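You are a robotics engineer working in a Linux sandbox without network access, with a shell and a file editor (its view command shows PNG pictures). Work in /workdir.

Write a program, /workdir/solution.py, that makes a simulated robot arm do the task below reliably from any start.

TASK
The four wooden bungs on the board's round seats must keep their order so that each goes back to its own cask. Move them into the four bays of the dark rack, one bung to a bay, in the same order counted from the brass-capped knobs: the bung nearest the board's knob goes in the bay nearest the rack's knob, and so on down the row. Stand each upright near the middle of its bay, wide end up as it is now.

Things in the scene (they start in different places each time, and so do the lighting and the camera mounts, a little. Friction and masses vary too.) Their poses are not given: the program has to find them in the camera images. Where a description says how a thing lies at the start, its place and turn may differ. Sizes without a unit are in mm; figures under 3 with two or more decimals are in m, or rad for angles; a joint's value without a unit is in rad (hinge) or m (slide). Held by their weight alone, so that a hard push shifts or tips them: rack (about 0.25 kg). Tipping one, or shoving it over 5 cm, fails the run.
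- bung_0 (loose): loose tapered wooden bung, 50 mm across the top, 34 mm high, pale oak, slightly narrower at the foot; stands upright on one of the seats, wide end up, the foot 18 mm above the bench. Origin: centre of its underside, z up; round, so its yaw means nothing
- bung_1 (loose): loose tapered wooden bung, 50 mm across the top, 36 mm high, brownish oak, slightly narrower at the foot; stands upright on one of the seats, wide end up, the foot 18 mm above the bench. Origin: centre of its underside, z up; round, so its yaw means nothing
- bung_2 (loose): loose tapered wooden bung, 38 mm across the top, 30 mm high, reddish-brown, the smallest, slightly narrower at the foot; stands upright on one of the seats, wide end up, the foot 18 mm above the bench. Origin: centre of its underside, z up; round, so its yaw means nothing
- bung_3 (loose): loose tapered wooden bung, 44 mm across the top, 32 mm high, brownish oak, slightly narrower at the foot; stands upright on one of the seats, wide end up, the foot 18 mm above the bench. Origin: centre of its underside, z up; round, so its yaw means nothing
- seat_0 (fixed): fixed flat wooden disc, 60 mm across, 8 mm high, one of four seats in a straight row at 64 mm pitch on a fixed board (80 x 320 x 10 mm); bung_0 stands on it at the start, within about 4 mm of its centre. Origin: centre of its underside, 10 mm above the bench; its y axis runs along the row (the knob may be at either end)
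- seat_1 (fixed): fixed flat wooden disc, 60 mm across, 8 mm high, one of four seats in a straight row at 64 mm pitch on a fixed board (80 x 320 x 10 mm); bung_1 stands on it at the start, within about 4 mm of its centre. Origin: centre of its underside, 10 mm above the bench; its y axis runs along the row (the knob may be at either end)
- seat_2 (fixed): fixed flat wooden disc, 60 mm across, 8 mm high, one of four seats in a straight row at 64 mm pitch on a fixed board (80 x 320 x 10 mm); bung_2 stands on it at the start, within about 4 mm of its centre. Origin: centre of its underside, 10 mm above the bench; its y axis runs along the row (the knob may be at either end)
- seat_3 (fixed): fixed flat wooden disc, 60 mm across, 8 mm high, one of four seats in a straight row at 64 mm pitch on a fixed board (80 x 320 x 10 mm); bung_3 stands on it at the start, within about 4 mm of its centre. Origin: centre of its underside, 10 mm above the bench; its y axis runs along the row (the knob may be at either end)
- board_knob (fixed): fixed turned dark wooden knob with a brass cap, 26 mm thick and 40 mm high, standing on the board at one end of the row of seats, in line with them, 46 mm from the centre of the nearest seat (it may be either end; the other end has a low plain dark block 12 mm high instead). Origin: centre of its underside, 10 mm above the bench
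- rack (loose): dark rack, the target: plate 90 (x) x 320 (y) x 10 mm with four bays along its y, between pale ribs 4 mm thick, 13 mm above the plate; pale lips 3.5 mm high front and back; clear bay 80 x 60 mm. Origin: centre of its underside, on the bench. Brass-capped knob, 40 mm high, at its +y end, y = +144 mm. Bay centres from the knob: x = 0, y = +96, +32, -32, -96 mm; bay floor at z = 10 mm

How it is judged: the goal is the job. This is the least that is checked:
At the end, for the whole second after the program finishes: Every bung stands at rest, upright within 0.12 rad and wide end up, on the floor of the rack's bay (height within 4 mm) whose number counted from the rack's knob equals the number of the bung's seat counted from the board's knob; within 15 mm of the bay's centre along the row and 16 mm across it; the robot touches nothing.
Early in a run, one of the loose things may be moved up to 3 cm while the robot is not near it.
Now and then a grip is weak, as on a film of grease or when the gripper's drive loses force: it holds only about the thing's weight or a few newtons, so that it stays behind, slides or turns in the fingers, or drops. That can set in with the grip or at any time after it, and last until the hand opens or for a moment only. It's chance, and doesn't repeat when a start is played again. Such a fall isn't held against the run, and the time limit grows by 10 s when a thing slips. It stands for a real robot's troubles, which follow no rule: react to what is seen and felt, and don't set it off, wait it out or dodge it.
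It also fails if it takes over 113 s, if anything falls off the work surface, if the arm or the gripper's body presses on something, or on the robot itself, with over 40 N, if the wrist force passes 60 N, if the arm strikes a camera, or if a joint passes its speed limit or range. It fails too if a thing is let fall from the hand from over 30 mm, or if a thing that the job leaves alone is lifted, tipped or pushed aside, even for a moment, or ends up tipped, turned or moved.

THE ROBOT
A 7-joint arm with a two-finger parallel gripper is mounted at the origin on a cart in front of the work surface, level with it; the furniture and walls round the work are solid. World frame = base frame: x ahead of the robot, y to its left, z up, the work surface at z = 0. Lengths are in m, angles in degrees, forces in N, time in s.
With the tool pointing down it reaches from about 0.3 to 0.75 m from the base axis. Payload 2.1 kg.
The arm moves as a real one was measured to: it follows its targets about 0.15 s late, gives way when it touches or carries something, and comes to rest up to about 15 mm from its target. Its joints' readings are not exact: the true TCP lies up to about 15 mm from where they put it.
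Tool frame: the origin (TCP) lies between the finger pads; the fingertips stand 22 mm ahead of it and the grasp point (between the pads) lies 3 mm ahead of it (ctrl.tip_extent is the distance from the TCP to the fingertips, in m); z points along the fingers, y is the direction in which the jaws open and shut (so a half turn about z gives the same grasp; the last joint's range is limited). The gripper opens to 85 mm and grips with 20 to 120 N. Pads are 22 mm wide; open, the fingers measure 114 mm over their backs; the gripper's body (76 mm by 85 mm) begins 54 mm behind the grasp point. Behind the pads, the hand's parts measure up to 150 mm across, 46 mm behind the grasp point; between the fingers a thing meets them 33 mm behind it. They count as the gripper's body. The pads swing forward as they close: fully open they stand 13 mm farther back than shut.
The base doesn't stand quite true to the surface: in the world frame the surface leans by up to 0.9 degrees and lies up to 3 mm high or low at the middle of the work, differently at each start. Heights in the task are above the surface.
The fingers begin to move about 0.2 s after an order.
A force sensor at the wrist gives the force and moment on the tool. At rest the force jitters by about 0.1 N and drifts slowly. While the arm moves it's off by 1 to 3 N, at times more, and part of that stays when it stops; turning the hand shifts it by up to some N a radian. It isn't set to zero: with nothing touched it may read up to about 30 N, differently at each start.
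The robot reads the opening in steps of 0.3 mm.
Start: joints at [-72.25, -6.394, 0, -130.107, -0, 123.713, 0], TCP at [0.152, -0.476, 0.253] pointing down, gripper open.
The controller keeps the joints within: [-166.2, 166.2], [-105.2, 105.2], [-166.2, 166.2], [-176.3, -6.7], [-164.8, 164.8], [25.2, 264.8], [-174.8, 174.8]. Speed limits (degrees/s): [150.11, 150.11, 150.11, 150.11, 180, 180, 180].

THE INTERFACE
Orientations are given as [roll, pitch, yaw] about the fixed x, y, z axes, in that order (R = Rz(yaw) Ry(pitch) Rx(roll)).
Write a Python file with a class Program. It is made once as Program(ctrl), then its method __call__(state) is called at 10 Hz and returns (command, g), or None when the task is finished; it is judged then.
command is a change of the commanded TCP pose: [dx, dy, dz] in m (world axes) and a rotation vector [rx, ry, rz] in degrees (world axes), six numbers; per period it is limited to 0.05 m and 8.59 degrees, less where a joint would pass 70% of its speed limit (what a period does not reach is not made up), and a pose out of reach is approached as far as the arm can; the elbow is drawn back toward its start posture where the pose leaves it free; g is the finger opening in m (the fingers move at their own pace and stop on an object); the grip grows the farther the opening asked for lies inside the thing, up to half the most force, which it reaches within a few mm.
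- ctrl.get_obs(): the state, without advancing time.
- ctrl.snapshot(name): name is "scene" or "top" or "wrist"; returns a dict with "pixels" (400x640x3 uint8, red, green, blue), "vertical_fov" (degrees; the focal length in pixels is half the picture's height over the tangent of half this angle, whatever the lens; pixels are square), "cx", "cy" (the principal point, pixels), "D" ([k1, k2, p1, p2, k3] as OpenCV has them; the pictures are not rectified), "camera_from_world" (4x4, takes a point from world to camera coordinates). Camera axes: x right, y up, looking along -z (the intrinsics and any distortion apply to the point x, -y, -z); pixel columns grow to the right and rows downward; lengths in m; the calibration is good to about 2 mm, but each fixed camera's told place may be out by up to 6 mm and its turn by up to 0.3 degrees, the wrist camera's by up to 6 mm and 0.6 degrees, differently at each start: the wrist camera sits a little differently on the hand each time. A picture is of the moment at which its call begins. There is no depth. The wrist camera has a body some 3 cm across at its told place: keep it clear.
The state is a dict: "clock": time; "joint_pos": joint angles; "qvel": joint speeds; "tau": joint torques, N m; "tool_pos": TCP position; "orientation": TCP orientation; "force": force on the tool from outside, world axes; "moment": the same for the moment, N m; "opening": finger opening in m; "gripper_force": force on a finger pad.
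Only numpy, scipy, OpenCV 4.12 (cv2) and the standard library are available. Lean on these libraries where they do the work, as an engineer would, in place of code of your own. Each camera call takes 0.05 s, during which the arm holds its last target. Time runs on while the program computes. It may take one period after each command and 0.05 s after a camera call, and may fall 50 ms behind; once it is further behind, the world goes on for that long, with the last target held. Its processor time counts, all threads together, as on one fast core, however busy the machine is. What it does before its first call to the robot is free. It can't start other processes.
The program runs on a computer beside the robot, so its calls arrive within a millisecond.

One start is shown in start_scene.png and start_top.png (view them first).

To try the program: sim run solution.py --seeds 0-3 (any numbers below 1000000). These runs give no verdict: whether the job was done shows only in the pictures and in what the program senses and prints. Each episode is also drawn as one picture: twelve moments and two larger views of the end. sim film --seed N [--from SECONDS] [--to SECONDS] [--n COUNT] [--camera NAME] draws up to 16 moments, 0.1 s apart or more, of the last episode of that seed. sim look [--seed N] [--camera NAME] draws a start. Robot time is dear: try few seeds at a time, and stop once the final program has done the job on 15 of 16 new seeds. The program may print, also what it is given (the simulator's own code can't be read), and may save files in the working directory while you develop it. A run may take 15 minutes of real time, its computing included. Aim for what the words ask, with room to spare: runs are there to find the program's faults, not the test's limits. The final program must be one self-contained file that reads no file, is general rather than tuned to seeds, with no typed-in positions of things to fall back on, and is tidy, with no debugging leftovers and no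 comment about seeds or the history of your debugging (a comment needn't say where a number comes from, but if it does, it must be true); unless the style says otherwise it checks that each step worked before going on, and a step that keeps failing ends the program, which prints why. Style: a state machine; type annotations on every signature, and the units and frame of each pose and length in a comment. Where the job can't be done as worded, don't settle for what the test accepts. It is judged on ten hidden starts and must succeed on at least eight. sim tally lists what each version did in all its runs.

View /workdir/start_scene.png

View /workdir/start_top.png

```bash
cd /workdir; ls -la; sim --help; sim run --help; sim look --help; sim film --help; nproc; python3 -c "import cv2,scipy,sys;print(cv2.__version__,scipy.__version__,sys.version)"
```

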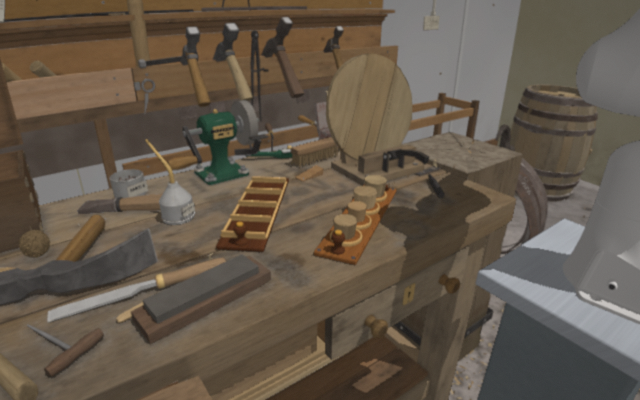

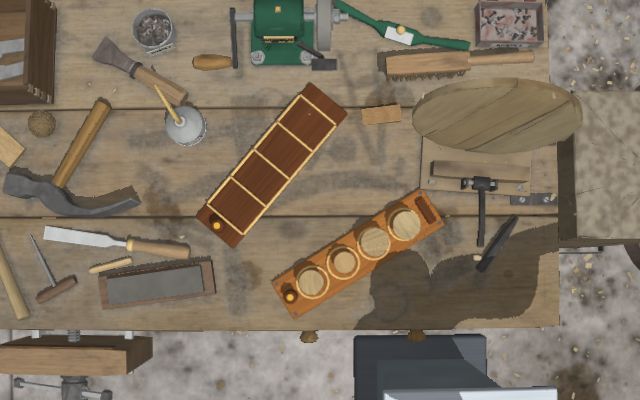

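```text
total 672
drwxr-xr-x  3 agent agent   4096 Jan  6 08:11 .
drwxr-xr-x 23 root  root    4096 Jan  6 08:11 ..
drwxr-xr-x  2 agent agent   4096 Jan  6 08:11 pics
-rw-r--r--  1 agent agent 327346 Jan  1  1970 start_scene.png
-rw-r--r--  1 agent agent 344649 Jan  1  1970 start_top.png
usage: sim [-h] {run,look,film,tally} ...

positional arguments:
  {run,look,film,tally}

options:
  -h, --help            show this help message and exit
usage: sim run [-h] [--seeds SEEDS] [--film] program

positional arguments:
  program

options:
  -h, --help     show this help message and exit
  --seeds SEEDS
  --film
usage: sim look [-h] [--seed SEED] [--camera CAMERA]

options:
  -h, --help       show this help message and exit
  --seed SEED
  --camera CAMERA
usage: sim film [-h] [--seed SEED] [--from START] [--to STOP] [--n N]
                [--camera CAMERA]

options:
  -h, --help       show this help message and exit
  --seed SEED
  --from START
  --to STOP
  --n N
  --camera CAMERA
4
4.12.0 1.16.1 3.13.15 (main, Aug  5 2026, 12:25:43) [GCC 15.3.0]
```

```bash
cd /workdir; for s in 1 2 3 4 5 6 7 8; do sim look --seed $s --camera top; done; sim look --seed 1 --camera wrist; ls pics
cat > probe.py <<'E'
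import numpy as np, cv2, pickle, time
class Program:
    def __init__(s,ctrl):
        s.c=ctrl
        print([a for a in dir(ctrl) if not a.startswith('_')], ctrl.tip_extent)
    def __call__(s,st):
        np.set_printoptions(precision=4,suppress=True)
        print(st)
        d={}
        for n in ['scene','top','wrist']:
            d[n]=s.c.snapshot(n); print(n,{k:v for k,v in d[n].items() if k!='pixels'}); print(np.linalg.inv(d[n]['camera_from_world']))
        pickle.dump((st,d),open('probe_%d.pkl'%time.time(),'wb'))
        return None
E
sim run probe.py --seeds 1; ls
```

```text
picture: /workdir/pics/look_1.png
picture: /workdir/pics/look_2.png
picture: /workdir/pics/look_3.png
picture: /workdir/pics/look_4.png
picture: /workdir/pics/look_5.png
picture: /workdir/pics/look_6.png
picture: /workdir/pics/look_7.png
picture: /workdir/pics/look_8.png
picture: /workdir/pics/look_9.png
look_1.png
look_2.png
look_3.png
look_4.png
look_5.png
look_6.png
look_7.png
look_8.png
look_9.png
seed 1: ran (1.45 s)
  peaks (forces smoothed over 0.04 s; joint_speed as a share of its limit): {'wrist_N': 0.07, 'joint_speed': 0.0}
  printed:
    ['PlanningError', 'get_obs', 'snapshot', 'tip_extent'] 0.022
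    {'clock': 0.0, 'joint_pos': array([ -72.25  ,   -6.0712,    0.    , -130.0661,    0.    ,  123.722 ,
             -0.0001]), 'qvel': array([-0.0482,  0.01  ,  0.0572,  0.0287,  0.0347,  0.0314,  0.0017]), 'tau': array([  0.2897, -28.0087,   0.2873,  23.6633,   0.712 ,   2.5941,
            -0.0447]), 'tool_pos': array([ 0.1524, -0.4761,  0.2508]), 'orientation': array([-180.    ,    0.2729,  -72.2499]), 'force': array([ 0.6921, -4.6829, -2.0891]), 'moment': array([ 0.0127, -0.0113,  0.0126]), 'gripper_force': 0.0, 'opening': 0.085428}
    scene {'vertical_fov': 52.51902009095434, 'cx': 313.57085305486356, 'cy': 195.94332073918306, 'D': array([-0.0788,  0.    ,  0.    ,  0.    ,  0.    ]), 'camera_from_world': array([[-0.5652, -0.825 ,  0.0026,  0.5163],
           [ 0.3577, -0.2422,  0.9019, -0.1472],
           [-0.7434,  0.5106,  0.432 , -0.6256],
           [ 0.    ,  0.    ,  0.    ,  1.    ]])}
    [[-0.5652  0.3577 -0.7434 -0.1206]
     [-0.825  -0.2422  0.5106  0.7097]
     [ 0.0026  0.9019  0.432   0.4017]
     [ 0.      0.      0.      1.    ]]
    top {'vertical_fov': 29.18173165223057, 'cx': 327.9551551412234, 'cy': 206.24701912933475, 'D': array([-0.1555,  0.    ,  0.    ,  0.    ,  0.    ]), 'camera_from_world': array([[-0.0192, -0.9998,  0.0069,  0.2702],
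           [ 0.9995, -0.0191,  0.0237, -0.4621],
           [-0.0236,  0.0074,  0.9997, -1.3454],
           [ 0.    ,  0.    ,  0.    ,  1.    ]])}
    [[-0.0192  0.9995 -0.0236  0.4353]
     [-0.9998 -0.0191  0.0074  0.2713]
     [ 0.0069  0.0237  0.9997  1.3541]
     [ 0.      0.      0.      1.    ]]
    wrist {'vertical_fov': 60.84903089639215, 'cx': 314.5817778925309, 'cy': 205.068904721357, 'D': array([-0.0705,  0.    ,  0.    ,  0.    ,  0.    ]), 'camera_from_world': array([[ 0.9527,  0.304 ,  0.    , -0.0093],
           [-0.2906,  0.9106, -0.2938,  0.5143],
           [-0.0893,  0.2799,  0.9559, -0.2302],
           [ 0.    ,  0.    ,  0.    ,  1.    ]])}
    [[ 0.9527 -0.2906 -0.0893  0.1377]
     [ 0.304   0.9106  0.2799 -0.4011]
     [ 0.     -0.2938  0.9559  0.3712]
     [ 0.      0.      0.      1.    ]]
1 run
pics
probe.py
probe_1799223131.pkl
start_scene.png
start_top.png
```

```bash
cd /workdir; python3 -c "
import cv2,numpy as np
im=[cv2.imread(f'pics/look_{i}.png') for i in range(1,10)]
print([i.shape for i in im])
cv2.imwrite('m.png',np.vstack([np.hstack(im[i:i+3]) for i in (0,3,6)]))"
```

View /workdir/m.png

```text
[(400, 640, 3), (400, 640, 3), (400, 640, 3), (400, 640, 3), (400, 640, 3), (400, 640, 3), (400, 640, 3), (400, 640, 3), (400, 640, 3)]
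```

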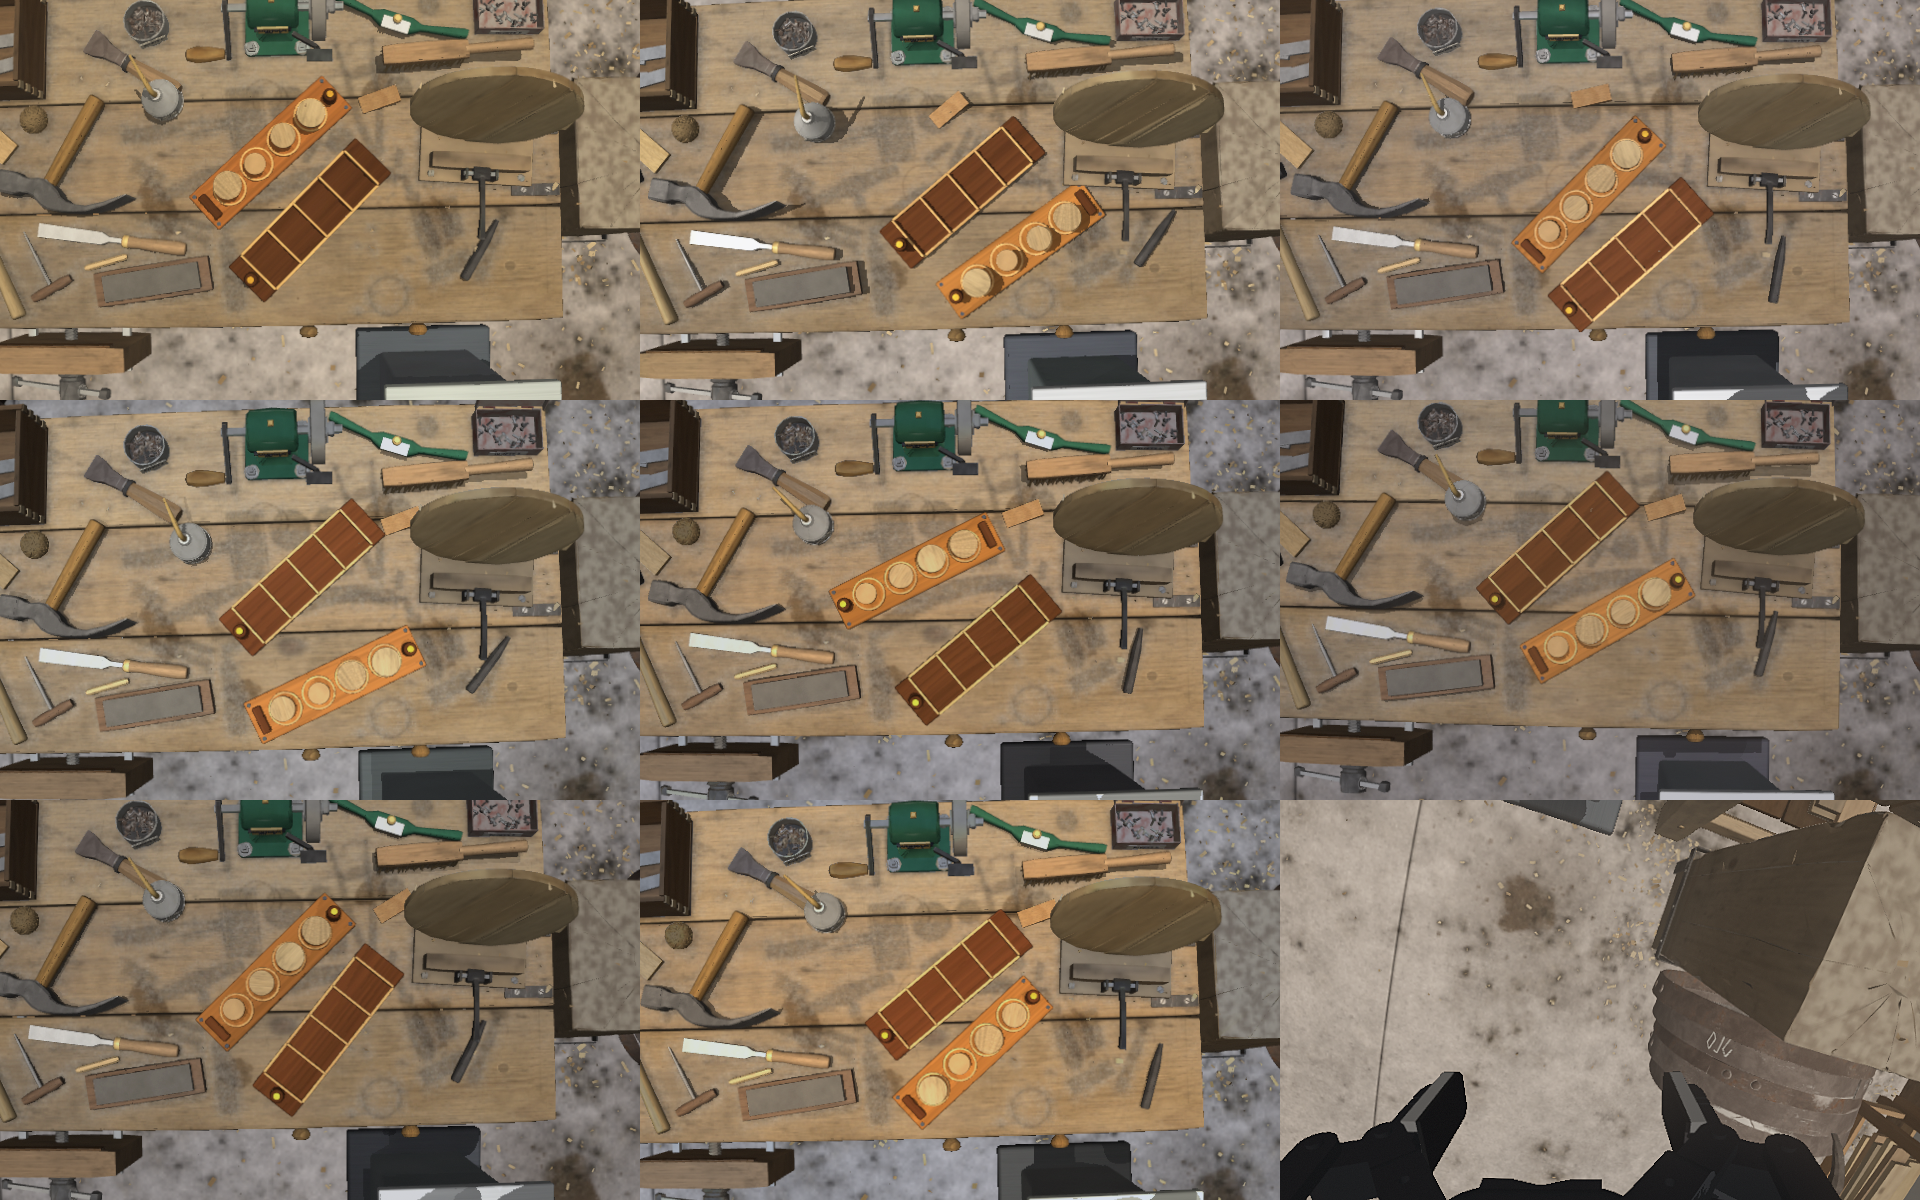

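```bash
cd /workdir; mkdir -p dev; mv probe_*.pkl dev/p1.pkl; for s in $(seq 9 32); do sim look --seed $s --camera top >/dev/null; done; mkdir -p dev/tops; cp pics/look_*.png dev/tops/; rm dev/tops/look_9.png; cp start_top.png dev/tops/look_0.png
python3 -c "
import cv2,numpy as np
im=[cv2.imread(f'pics/look_{i}.png')[40:350,150:470] for i in range(10,34)]
cv2.imwrite('m.png',np.vstack([np.hstack(im[i:i+6]) for i in (0,6,12,18)]))
im=[cv2.resize(cv2.imread(f)[60:340,170:470],None,fx=3,fy=3,interpolation=cv2.INTER_CUBIC) for f in ['start_top.png','pics/look_2.png']]
cv2.imwrite('m2.png',np.hstack(im))"
```

View /workdir/m.png

View /workdir/m2.png

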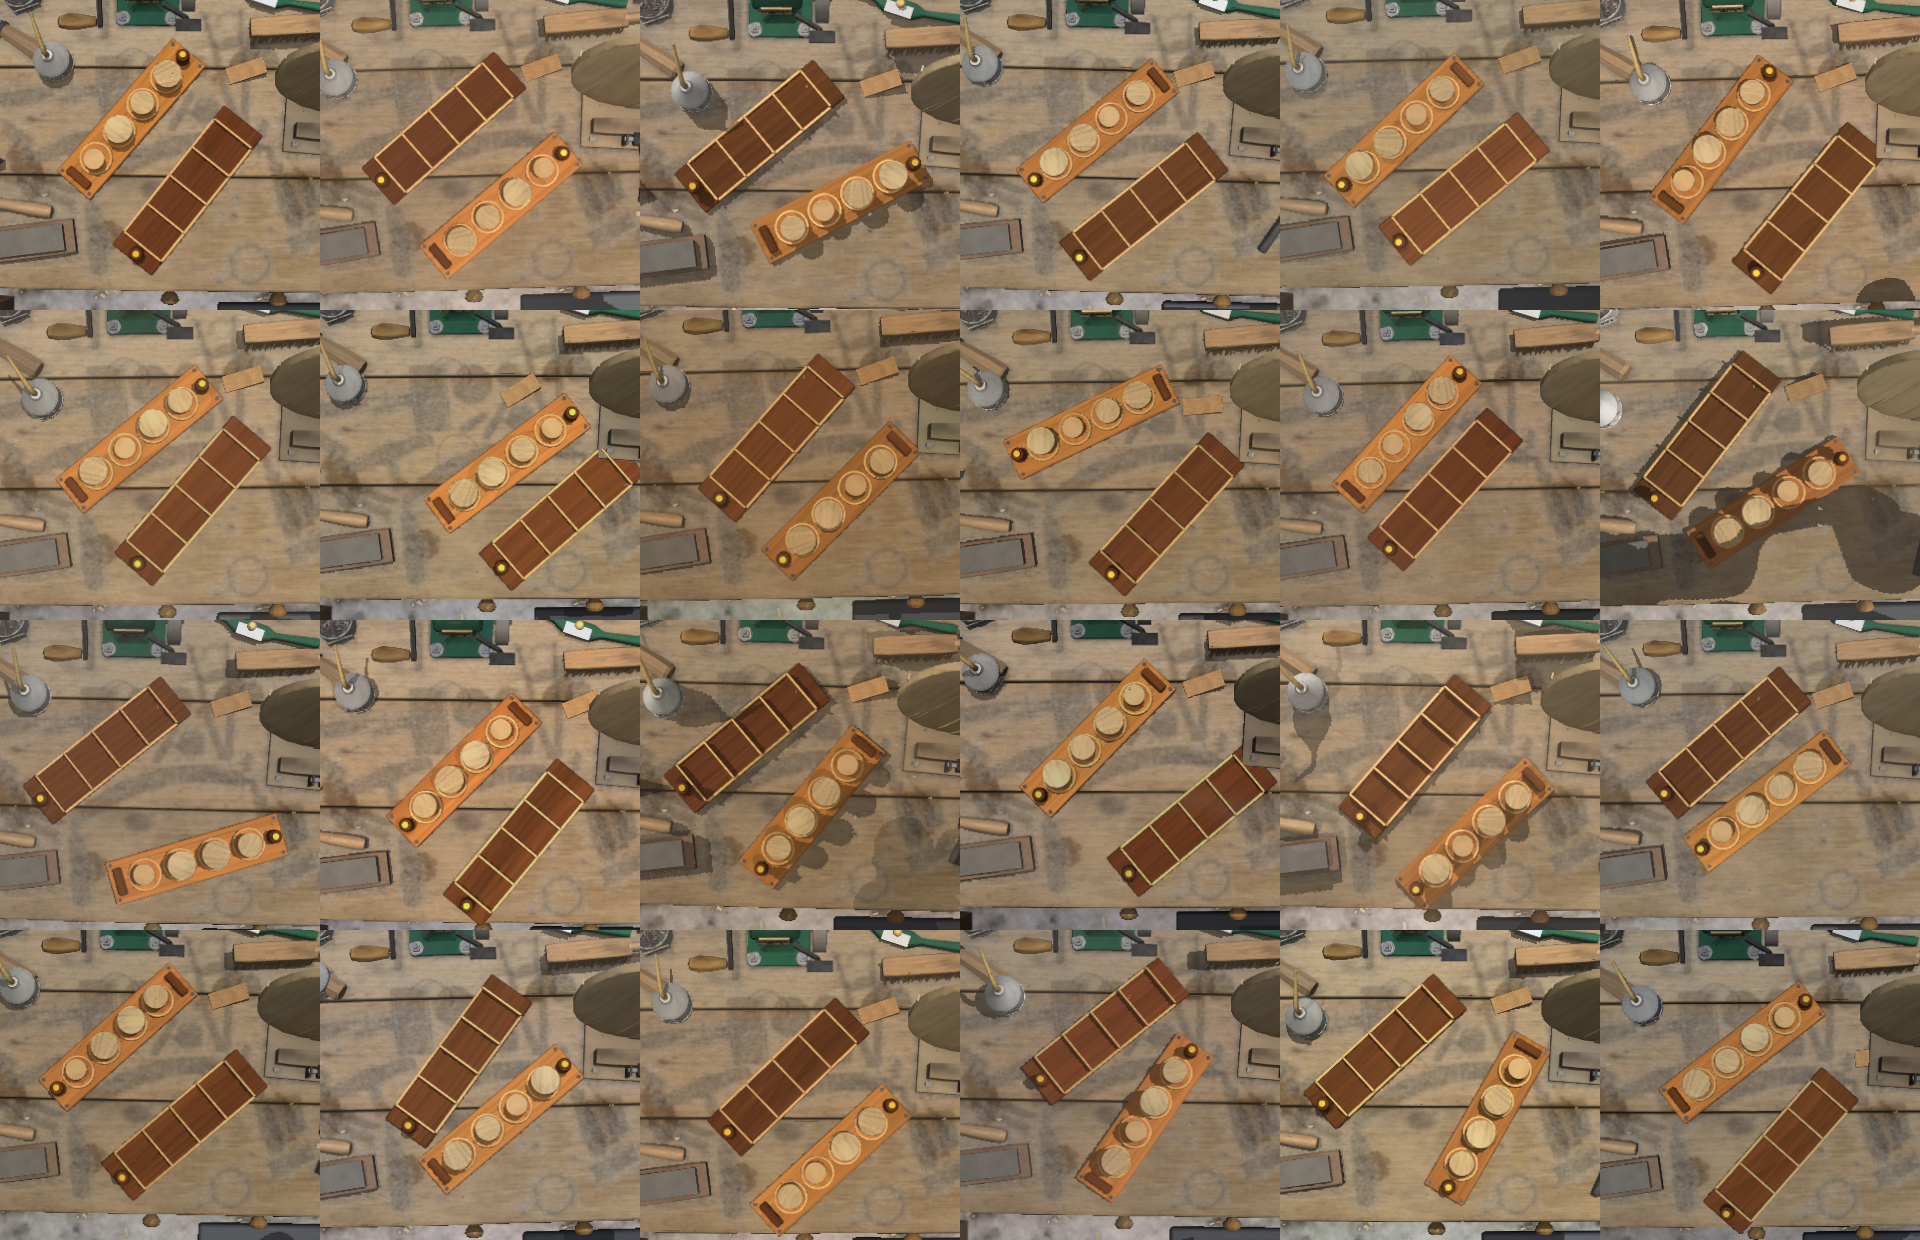

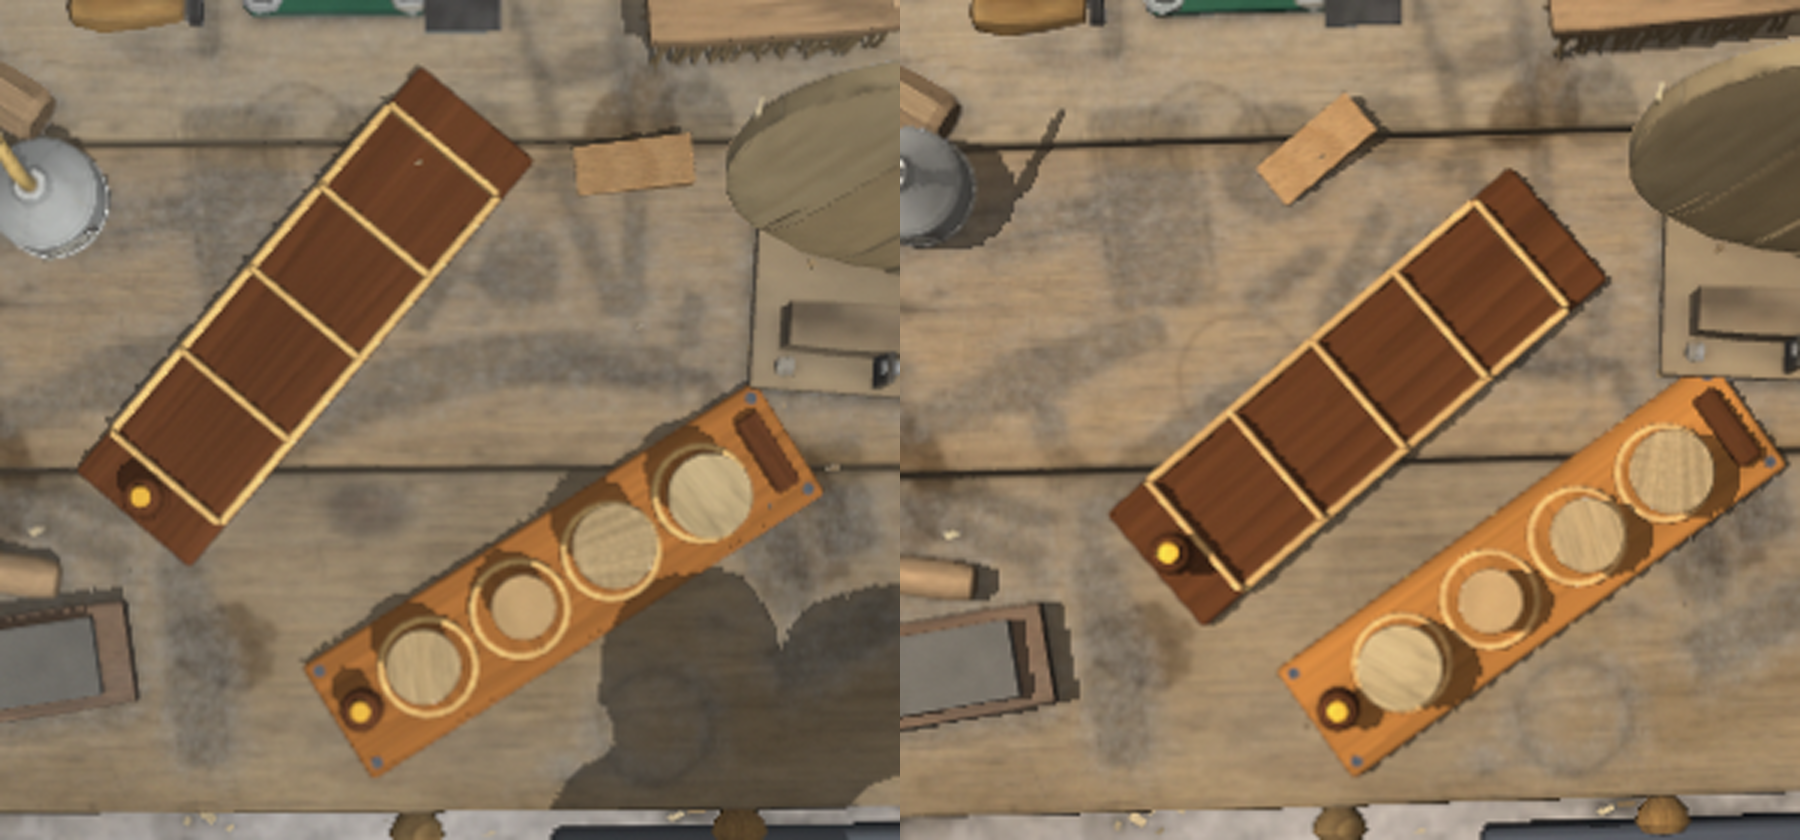

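```bash
cd /workdir; cat > dev/coarse.py <<'E'
import numpy as np, cv2
from scipy.spatial.transform import Rotation as Rot
class View:
    def __init__(s,shot):
        s.rgb=shot['pixels']; s.f=s.rgb.shape[0]/2/np.tan(np.radians(shot['vertical_fov'])/2)
        s.c=np.array([shot['cx'],shot['cy']]); s.D=np.asarray(shot['D'],float)
        s.K=np.array([[s.f,0,s.c[0]],[0,s.f,s.c[1]],[0,0,1]])
        T=np.diag([1,-1,-1,1.])@np.asarray(shot['camera_from_world']); s.R=T[:3,:3]; s.t=T[:3,3]; s.eye=-s.R.T@s.t
    def project(s,P):
        q=P@s.R.T+s.t; x=q[...,:2]/np.maximum(q[...,2:],1e-3); r2=np.minimum((x*x).sum(-1,keepdims=True),2)
        return x*(1+s.D[0]*r2+s.D[1]*r2**2)*s.f+s.c
    def on_plane(s,uv,z):
        x=cv2.undistortPoints(np.asarray(uv,float).reshape(-1,1,2),s.K,s.D).reshape(-1,2)
        d=np.c_[x,np.ones(len(x))]@s.R
        return s.eye+d*((z-s.eye[2])/d[:,2:])
    def sample(s,img,P):
        uv=s.project(P).astype(np.float32)
        return cv2.remap(img,uv[...,0],uv[...,1],cv2.INTER_LINEAR,borderMode=cv2.BORDER_REPLICATE)
def grid(c,half,step,z):
    a=np.arange(-round(half/step),round(half/step)+1)*step
    x,y=np.meshgrid(a+c[0],a+c[1],indexing='ij'); return np.dstack([x,y,np.full_like(x,z)])
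ROW=np.array([.096,.032,-.032,-.096])
def kernel(kind,yaw,step):
    g=grid((0,0),.18,step,0); x=g[...,0]*np.cos(yaw)+g[...,1]*np.sin(yaw); y=-g[...,0]*np.sin(yaw)+g[...,1]*np.cos(yaw)
    ax,ay=abs(x),abs(y)
    if kind=='rack':
        plate=(ax<.045)&(ay<.16); pale=plate&(ay<.13)&((ax>.040)|(abs((y+.032)%.064-.032)<.003))
    else:
        plate=(ax<.04)&(ay<.16); pale=np.hypot(x,ay-np.where(ay<.064,.032,.096))<.022
    rim=(ax<.057)&(ay<.172)&~plate; red=plate&~pale
    if kind=='board': red&=np.hypot(x,ay-np.where(ay<.064,.032,.096))>.031
    return (red/red.sum()-.5*rim/rim.sum()-.5*pale/pale.sum()).astype(np.float32)
STEP=.003; YAWS=np.radians(np.arange(0,180,2.5))
def coarse(v,KS):
    l=np.log(v.rgb.astype(np.float32)+4); red=np.clip(l[...,0]-l[...,1],.2,.5)
    g=grid((.48,.25),.36,STEP,.02); b=v.sample(red,g); out={}
    for k in KS:
        best=(-9,)
        for yaw,K in zip(YAWS,KS[k]):
            r=cv2.filter2D(b,-1,K); _,m,_,p=cv2.minMaxLoc(r)
            if m>best[0]: best=(m,g[p[1],p[0],:2],yaw)
        m,c,yaw=best; ay=np.array([-np.sin(yaw),np.cos(yaw)])
        rgb=v.rgb.astype(np.float32); yel=rgb[...,1]-rgb[...,2]
        sc=[]
        for e in (1,-1):
            pat=cv2.blur(v.sample(yel,grid(c+e*.143*ay,.016,.002,.05)),(3,3))
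            sc.append(pat[4:-4,4:-4].max()-np.percentile(pat,25))
        if sc[1]>sc[0]: yaw+=np.pi
        out[k]=(c,yaw,m,sc)
    return out
def kernels(): return {k:[kernel(k,y,STEP) for y in YAWS] for k in('rack','board')}
E
cat > dev/t1.py <<'E'
import pickle,glob,time,sys
from coarse import *
st,d=pickle.load(open('p1.pkl','rb')); KS=kernels(); ims=[]
for f in sorted(glob.glob('tops/*'),key=lambda s:int(s[10:-4])):
    sh=dict(d['top']); sh['pixels']=cv2.imread(f)[...,::-1].copy(); v=View(sh); t=time.process_time(); o=coarse(v,KS)
    print(f,'%.2f'%(time.process_time()-t),[(k,a[0].round(3).tolist(),round(np.degrees(a[1])),round(a[2],3),np.round(a[3]).tolist()) for k,a in o.items()])
    im=v.rgb[...,::-1].copy()
    for k,(c,yaw,m,sc) in o.items():
        ay=np.array([-np.sin(yaw),np.cos(yaw)])
        for y in list(ROW)+[.143]: cv2.circle(im,tuple(v.project(np.r_[c+y*ay,.02]).round().astype(int)),3 if y<.1 else 7,(255,0,0) if k=='rack' else (0,255,0),1)
    ims.append(im[60:340,170:450])
ims+=[ims[0]*0]*2
cv2.imwrite('../m.png',np.vstack([np.hstack(ims[i:i+7]) for i in range(0,35,7)]))
E
cd dev; python3 t1.py
```

View /workdir/m.png

```text
tops/look_0.png 0.43 [('rack', [0.543, 0.358], 48, 0.213, [95.0, 5.0]), ('board', [0.384, 0.211], 30, 0.175, [89.0, 28.0])]
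tops/look_1.png 0.42 [('rack', [0.444, 0.295], 45, 0.243, [88.0, 3.0]), ('board', [0.564, 0.361], 222, 0.233, [31.0, 79.0])]
tops/look_2.png 0.43 [('rack', [0.492, 0.271], 40, 0.229, [117.0, 5.0]), ('board', [0.393, 0.169], 35, 0.185, [104.0, 34.0])]
tops/look_3.png 0.42 [('rack', [0.384, 0.223], 40, 0.237, [101.0, 5.0]), ('board', [0.489, 0.295], 225, 0.186, [34.0, 91.0])]
tops/look_4.png 0.41 [('rack', [0.522, 0.307], 42, 0.252, [121.0, 4.0]), ('board', [0.33, 0.253], 205, 0.209, [35.0, 107.0])]
tops/look_5.png 0.41 [('rack', [0.393, 0.244], 40, 0.236, [121.0, 5.0]), ('board', [0.534, 0.349], 25, 0.2, [111.0, 38.0])]
tops/look_6.png 0.42 [('rack', [0.573, 0.349], 40, 0.185, [88.0, 4.0]), ('board', [0.444, 0.262], 208, 0.153, [26.0, 88.0])]
tops/look_7.png 0.42 [('rack', [0.426, 0.262], 50, 0.246, [114.0, 4.0]), ('board', [0.531, 0.352], 222, 0.21, [22.0, 107.0])]
tops/look_8.png 0.42 [('rack', [0.507, 0.295], 40, 0.235, [120.0, 2.0]), ('board', [0.387, 0.256], 222, 0.227, [35.0, 110.0])]
tops/look_10.png 0.42 [('rack', [0.426, 0.244], 50, 0.227, [107.0, 4.0]), ('board', [0.555, 0.34], 228, 0.188, [32.0, 104.0])]
tops/look_11.png 0.42 [('rack', [0.537, 0.355], 40, 0.214, [118.0, 3.0]), ('board', [0.402, 0.256], 220, 0.197, [37.0, 124.0])]
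tops/look_12.png 0.41 [('rack', [0.525, 0.364], 38, 0.222, [100.0, 3.0]), ('board', [0.405, 0.223], 208, 0.189, [29.0, 92.0])]
tops/look_13.png 0.41 [('rack', [0.399, 0.253], 38, 0.208, [114.0, 5.0]), ('board', [0.534, 0.331], 38, 0.176, [107.0, 31.0])]
tops/look_14.png 0.41 [('rack', [0.429, 0.253], 38, 0.23, [116.0, 3.0]), ('board', [0.534, 0.355], 42, 0.175, [109.0, 27.0])]
tops/look_15.png 0.41 [('rack', [0.396, 0.208], 50, 0.223, [120.0, 3.0]), ('board', [0.519, 0.361], 232, 0.192, [26.0, 100.0])]
tops/look_16.png 0.40 [('rack', [0.426, 0.238], 48, 0.247, [110.0, 2.0]), ('board', [0.534, 0.328], 218, 0.187, [30.0, 107.0])]
tops/look_17.png 0.40 [('rack', [0.402, 0.151], 40, 0.23, [122.0, 13.0]), ('board', [0.492, 0.244], 215, 0.203, [30.0, 117.0])]
tops/look_18.png 0.40 [('rack', [0.537, 0.334], 48, 0.228, [103.0, 1.0]), ('board', [0.423, 0.223], 45, 0.188, [93.0, 23.0])]
tops/look_19.png 0.41 [('rack', [0.402, 0.214], 45, 0.233, [117.0, 3.0]), ('board', [0.564, 0.343], 25, 0.172, [103.0, 33.0])]
tops/look_20.png 0.41 [('rack', [0.447, 0.286], 45, 0.213, [107.0, 4.0]), ('board', [0.546, 0.349], 228, 0.182, [38.0, 96.0])]
tops/look_21.png 0.42 [('rack', [0.543, 0.385], 50, 0.186, [95.0, 2.0]), ('board', [0.423, 0.271], 212, 0.174, [14.0, 83.0])]
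tops/look_22.png 0.42 [('rack', [0.534, 0.385], 38, 0.173, [104.0, 3.0]), ('board', [0.339, 0.232], 195, 0.187, [31.0, 111.0])]
tops/look_23.png 0.42 [('rack', [0.369, 0.226], 50, 0.238, [120.0, 5.0]), ('board', [0.498, 0.322], 45, 0.218, [122.0, 30.0])]
tops/look_24.png 0.42 [('rack', [0.555, 0.385], 40, 0.22, [89.0, 5.0]), ('board', [0.432, 0.271], 50, 0.194, [81.0, 25.0])]
tops/look_25.png 0.43 [('rack', [0.408, 0.169], 38, 0.247, [99.0, 7.0]), ('board', [0.555, 0.331], 45, 0.192, [94.0, 35.0])]
tops/look_26.png 0.42 [('rack', [0.522, 0.337], 48, 0.178, [111.0, 2.0]), ('board', [0.387, 0.232], 42, 0.154, [92.0, 27.0])]
tops/look_27.png 0.42 [('rack', [0.546, 0.346], 40, 0.197, [105.0, 2.0]), ('board', [0.444, 0.283], 35, 0.149, [105.0, 33.0])]
tops/look_28.png 0.42 [('rack', [0.417, 0.25], 40, 0.22, [100.0, 4.0]), ('board', [0.576, 0.364], 40, 0.187, [94.0, 28.0])]
tops/look_29.png 0.42 [('rack', [0.531, 0.328], 53, 0.246, [99.0, 3.0]), ('board', [0.429, 0.256], 220, 0.188, [32.0, 100.0])]
tops/look_30.png 0.42 [('rack', [0.504, 0.313], 42, 0.223, [109.0, 4.0]), ('board', [0.357, 0.241], 220, 0.193, [35.0, 103.0])]
tops/look_31.png 0.41 [('rack', [0.582, 0.316], 38, 0.223, [85.0, 5.0]), ('board', [0.432, 0.25], 235, 0.196, [24.0, 90.0])]
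tops/look_32.png 0.42 [('rack', [0.549, 0.388], 42, 0.231, [120.0, 3.0]), ('board', [0.429, 0.211], 60, 0.183, [109.0, 25.0])]
tops/look_33.png 0.43 [('rack', [0.372, 0.259], 48, 0.25, [85.0, 1.0]), ('board', [0.549, 0.322], 218, 0.183, [34.0, 80.0])]
```

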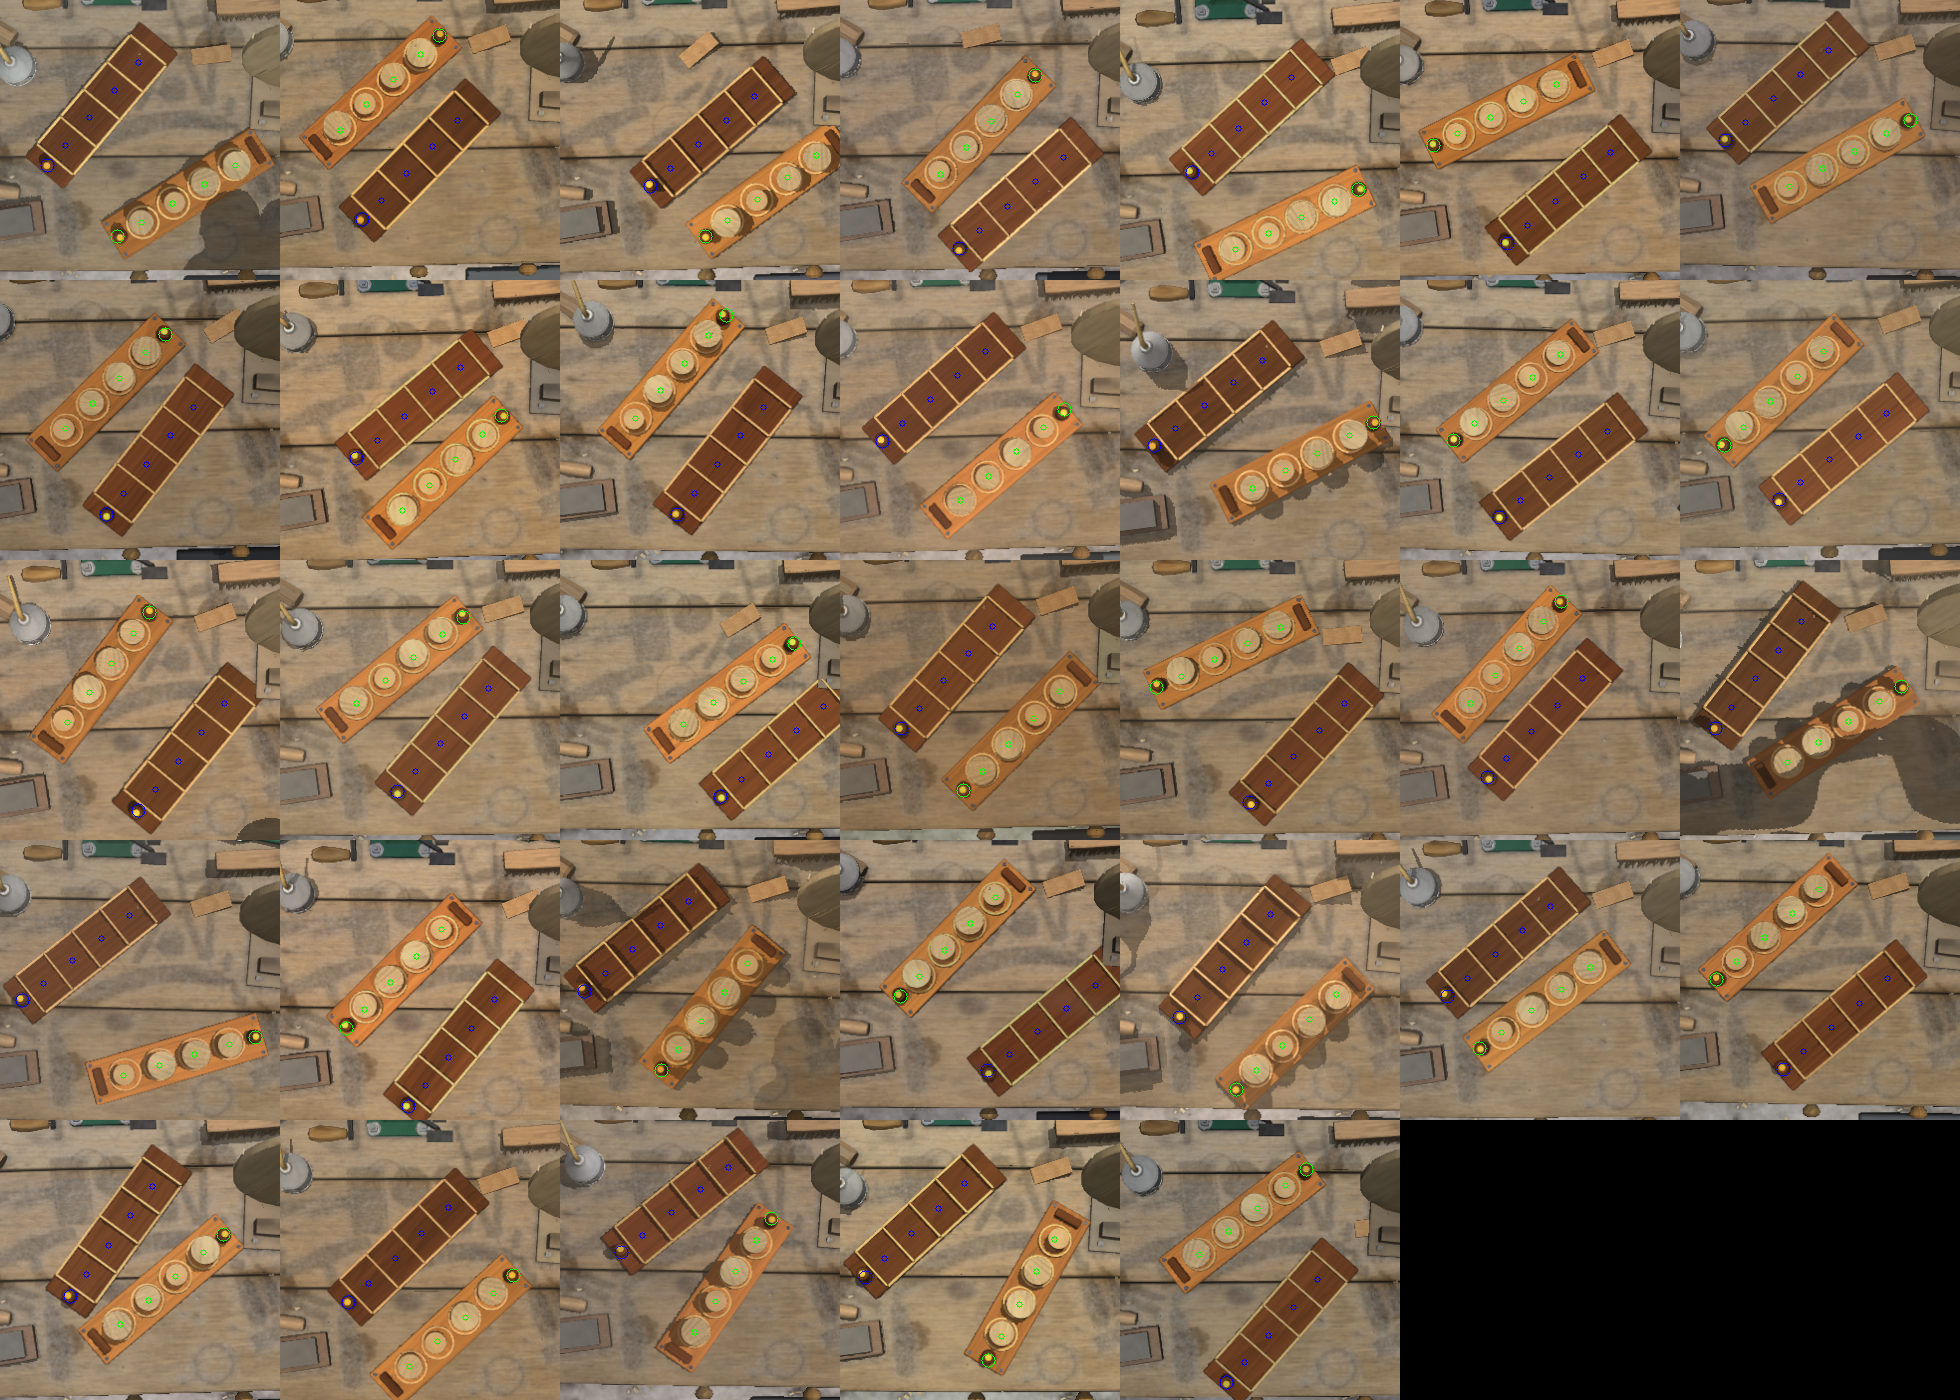

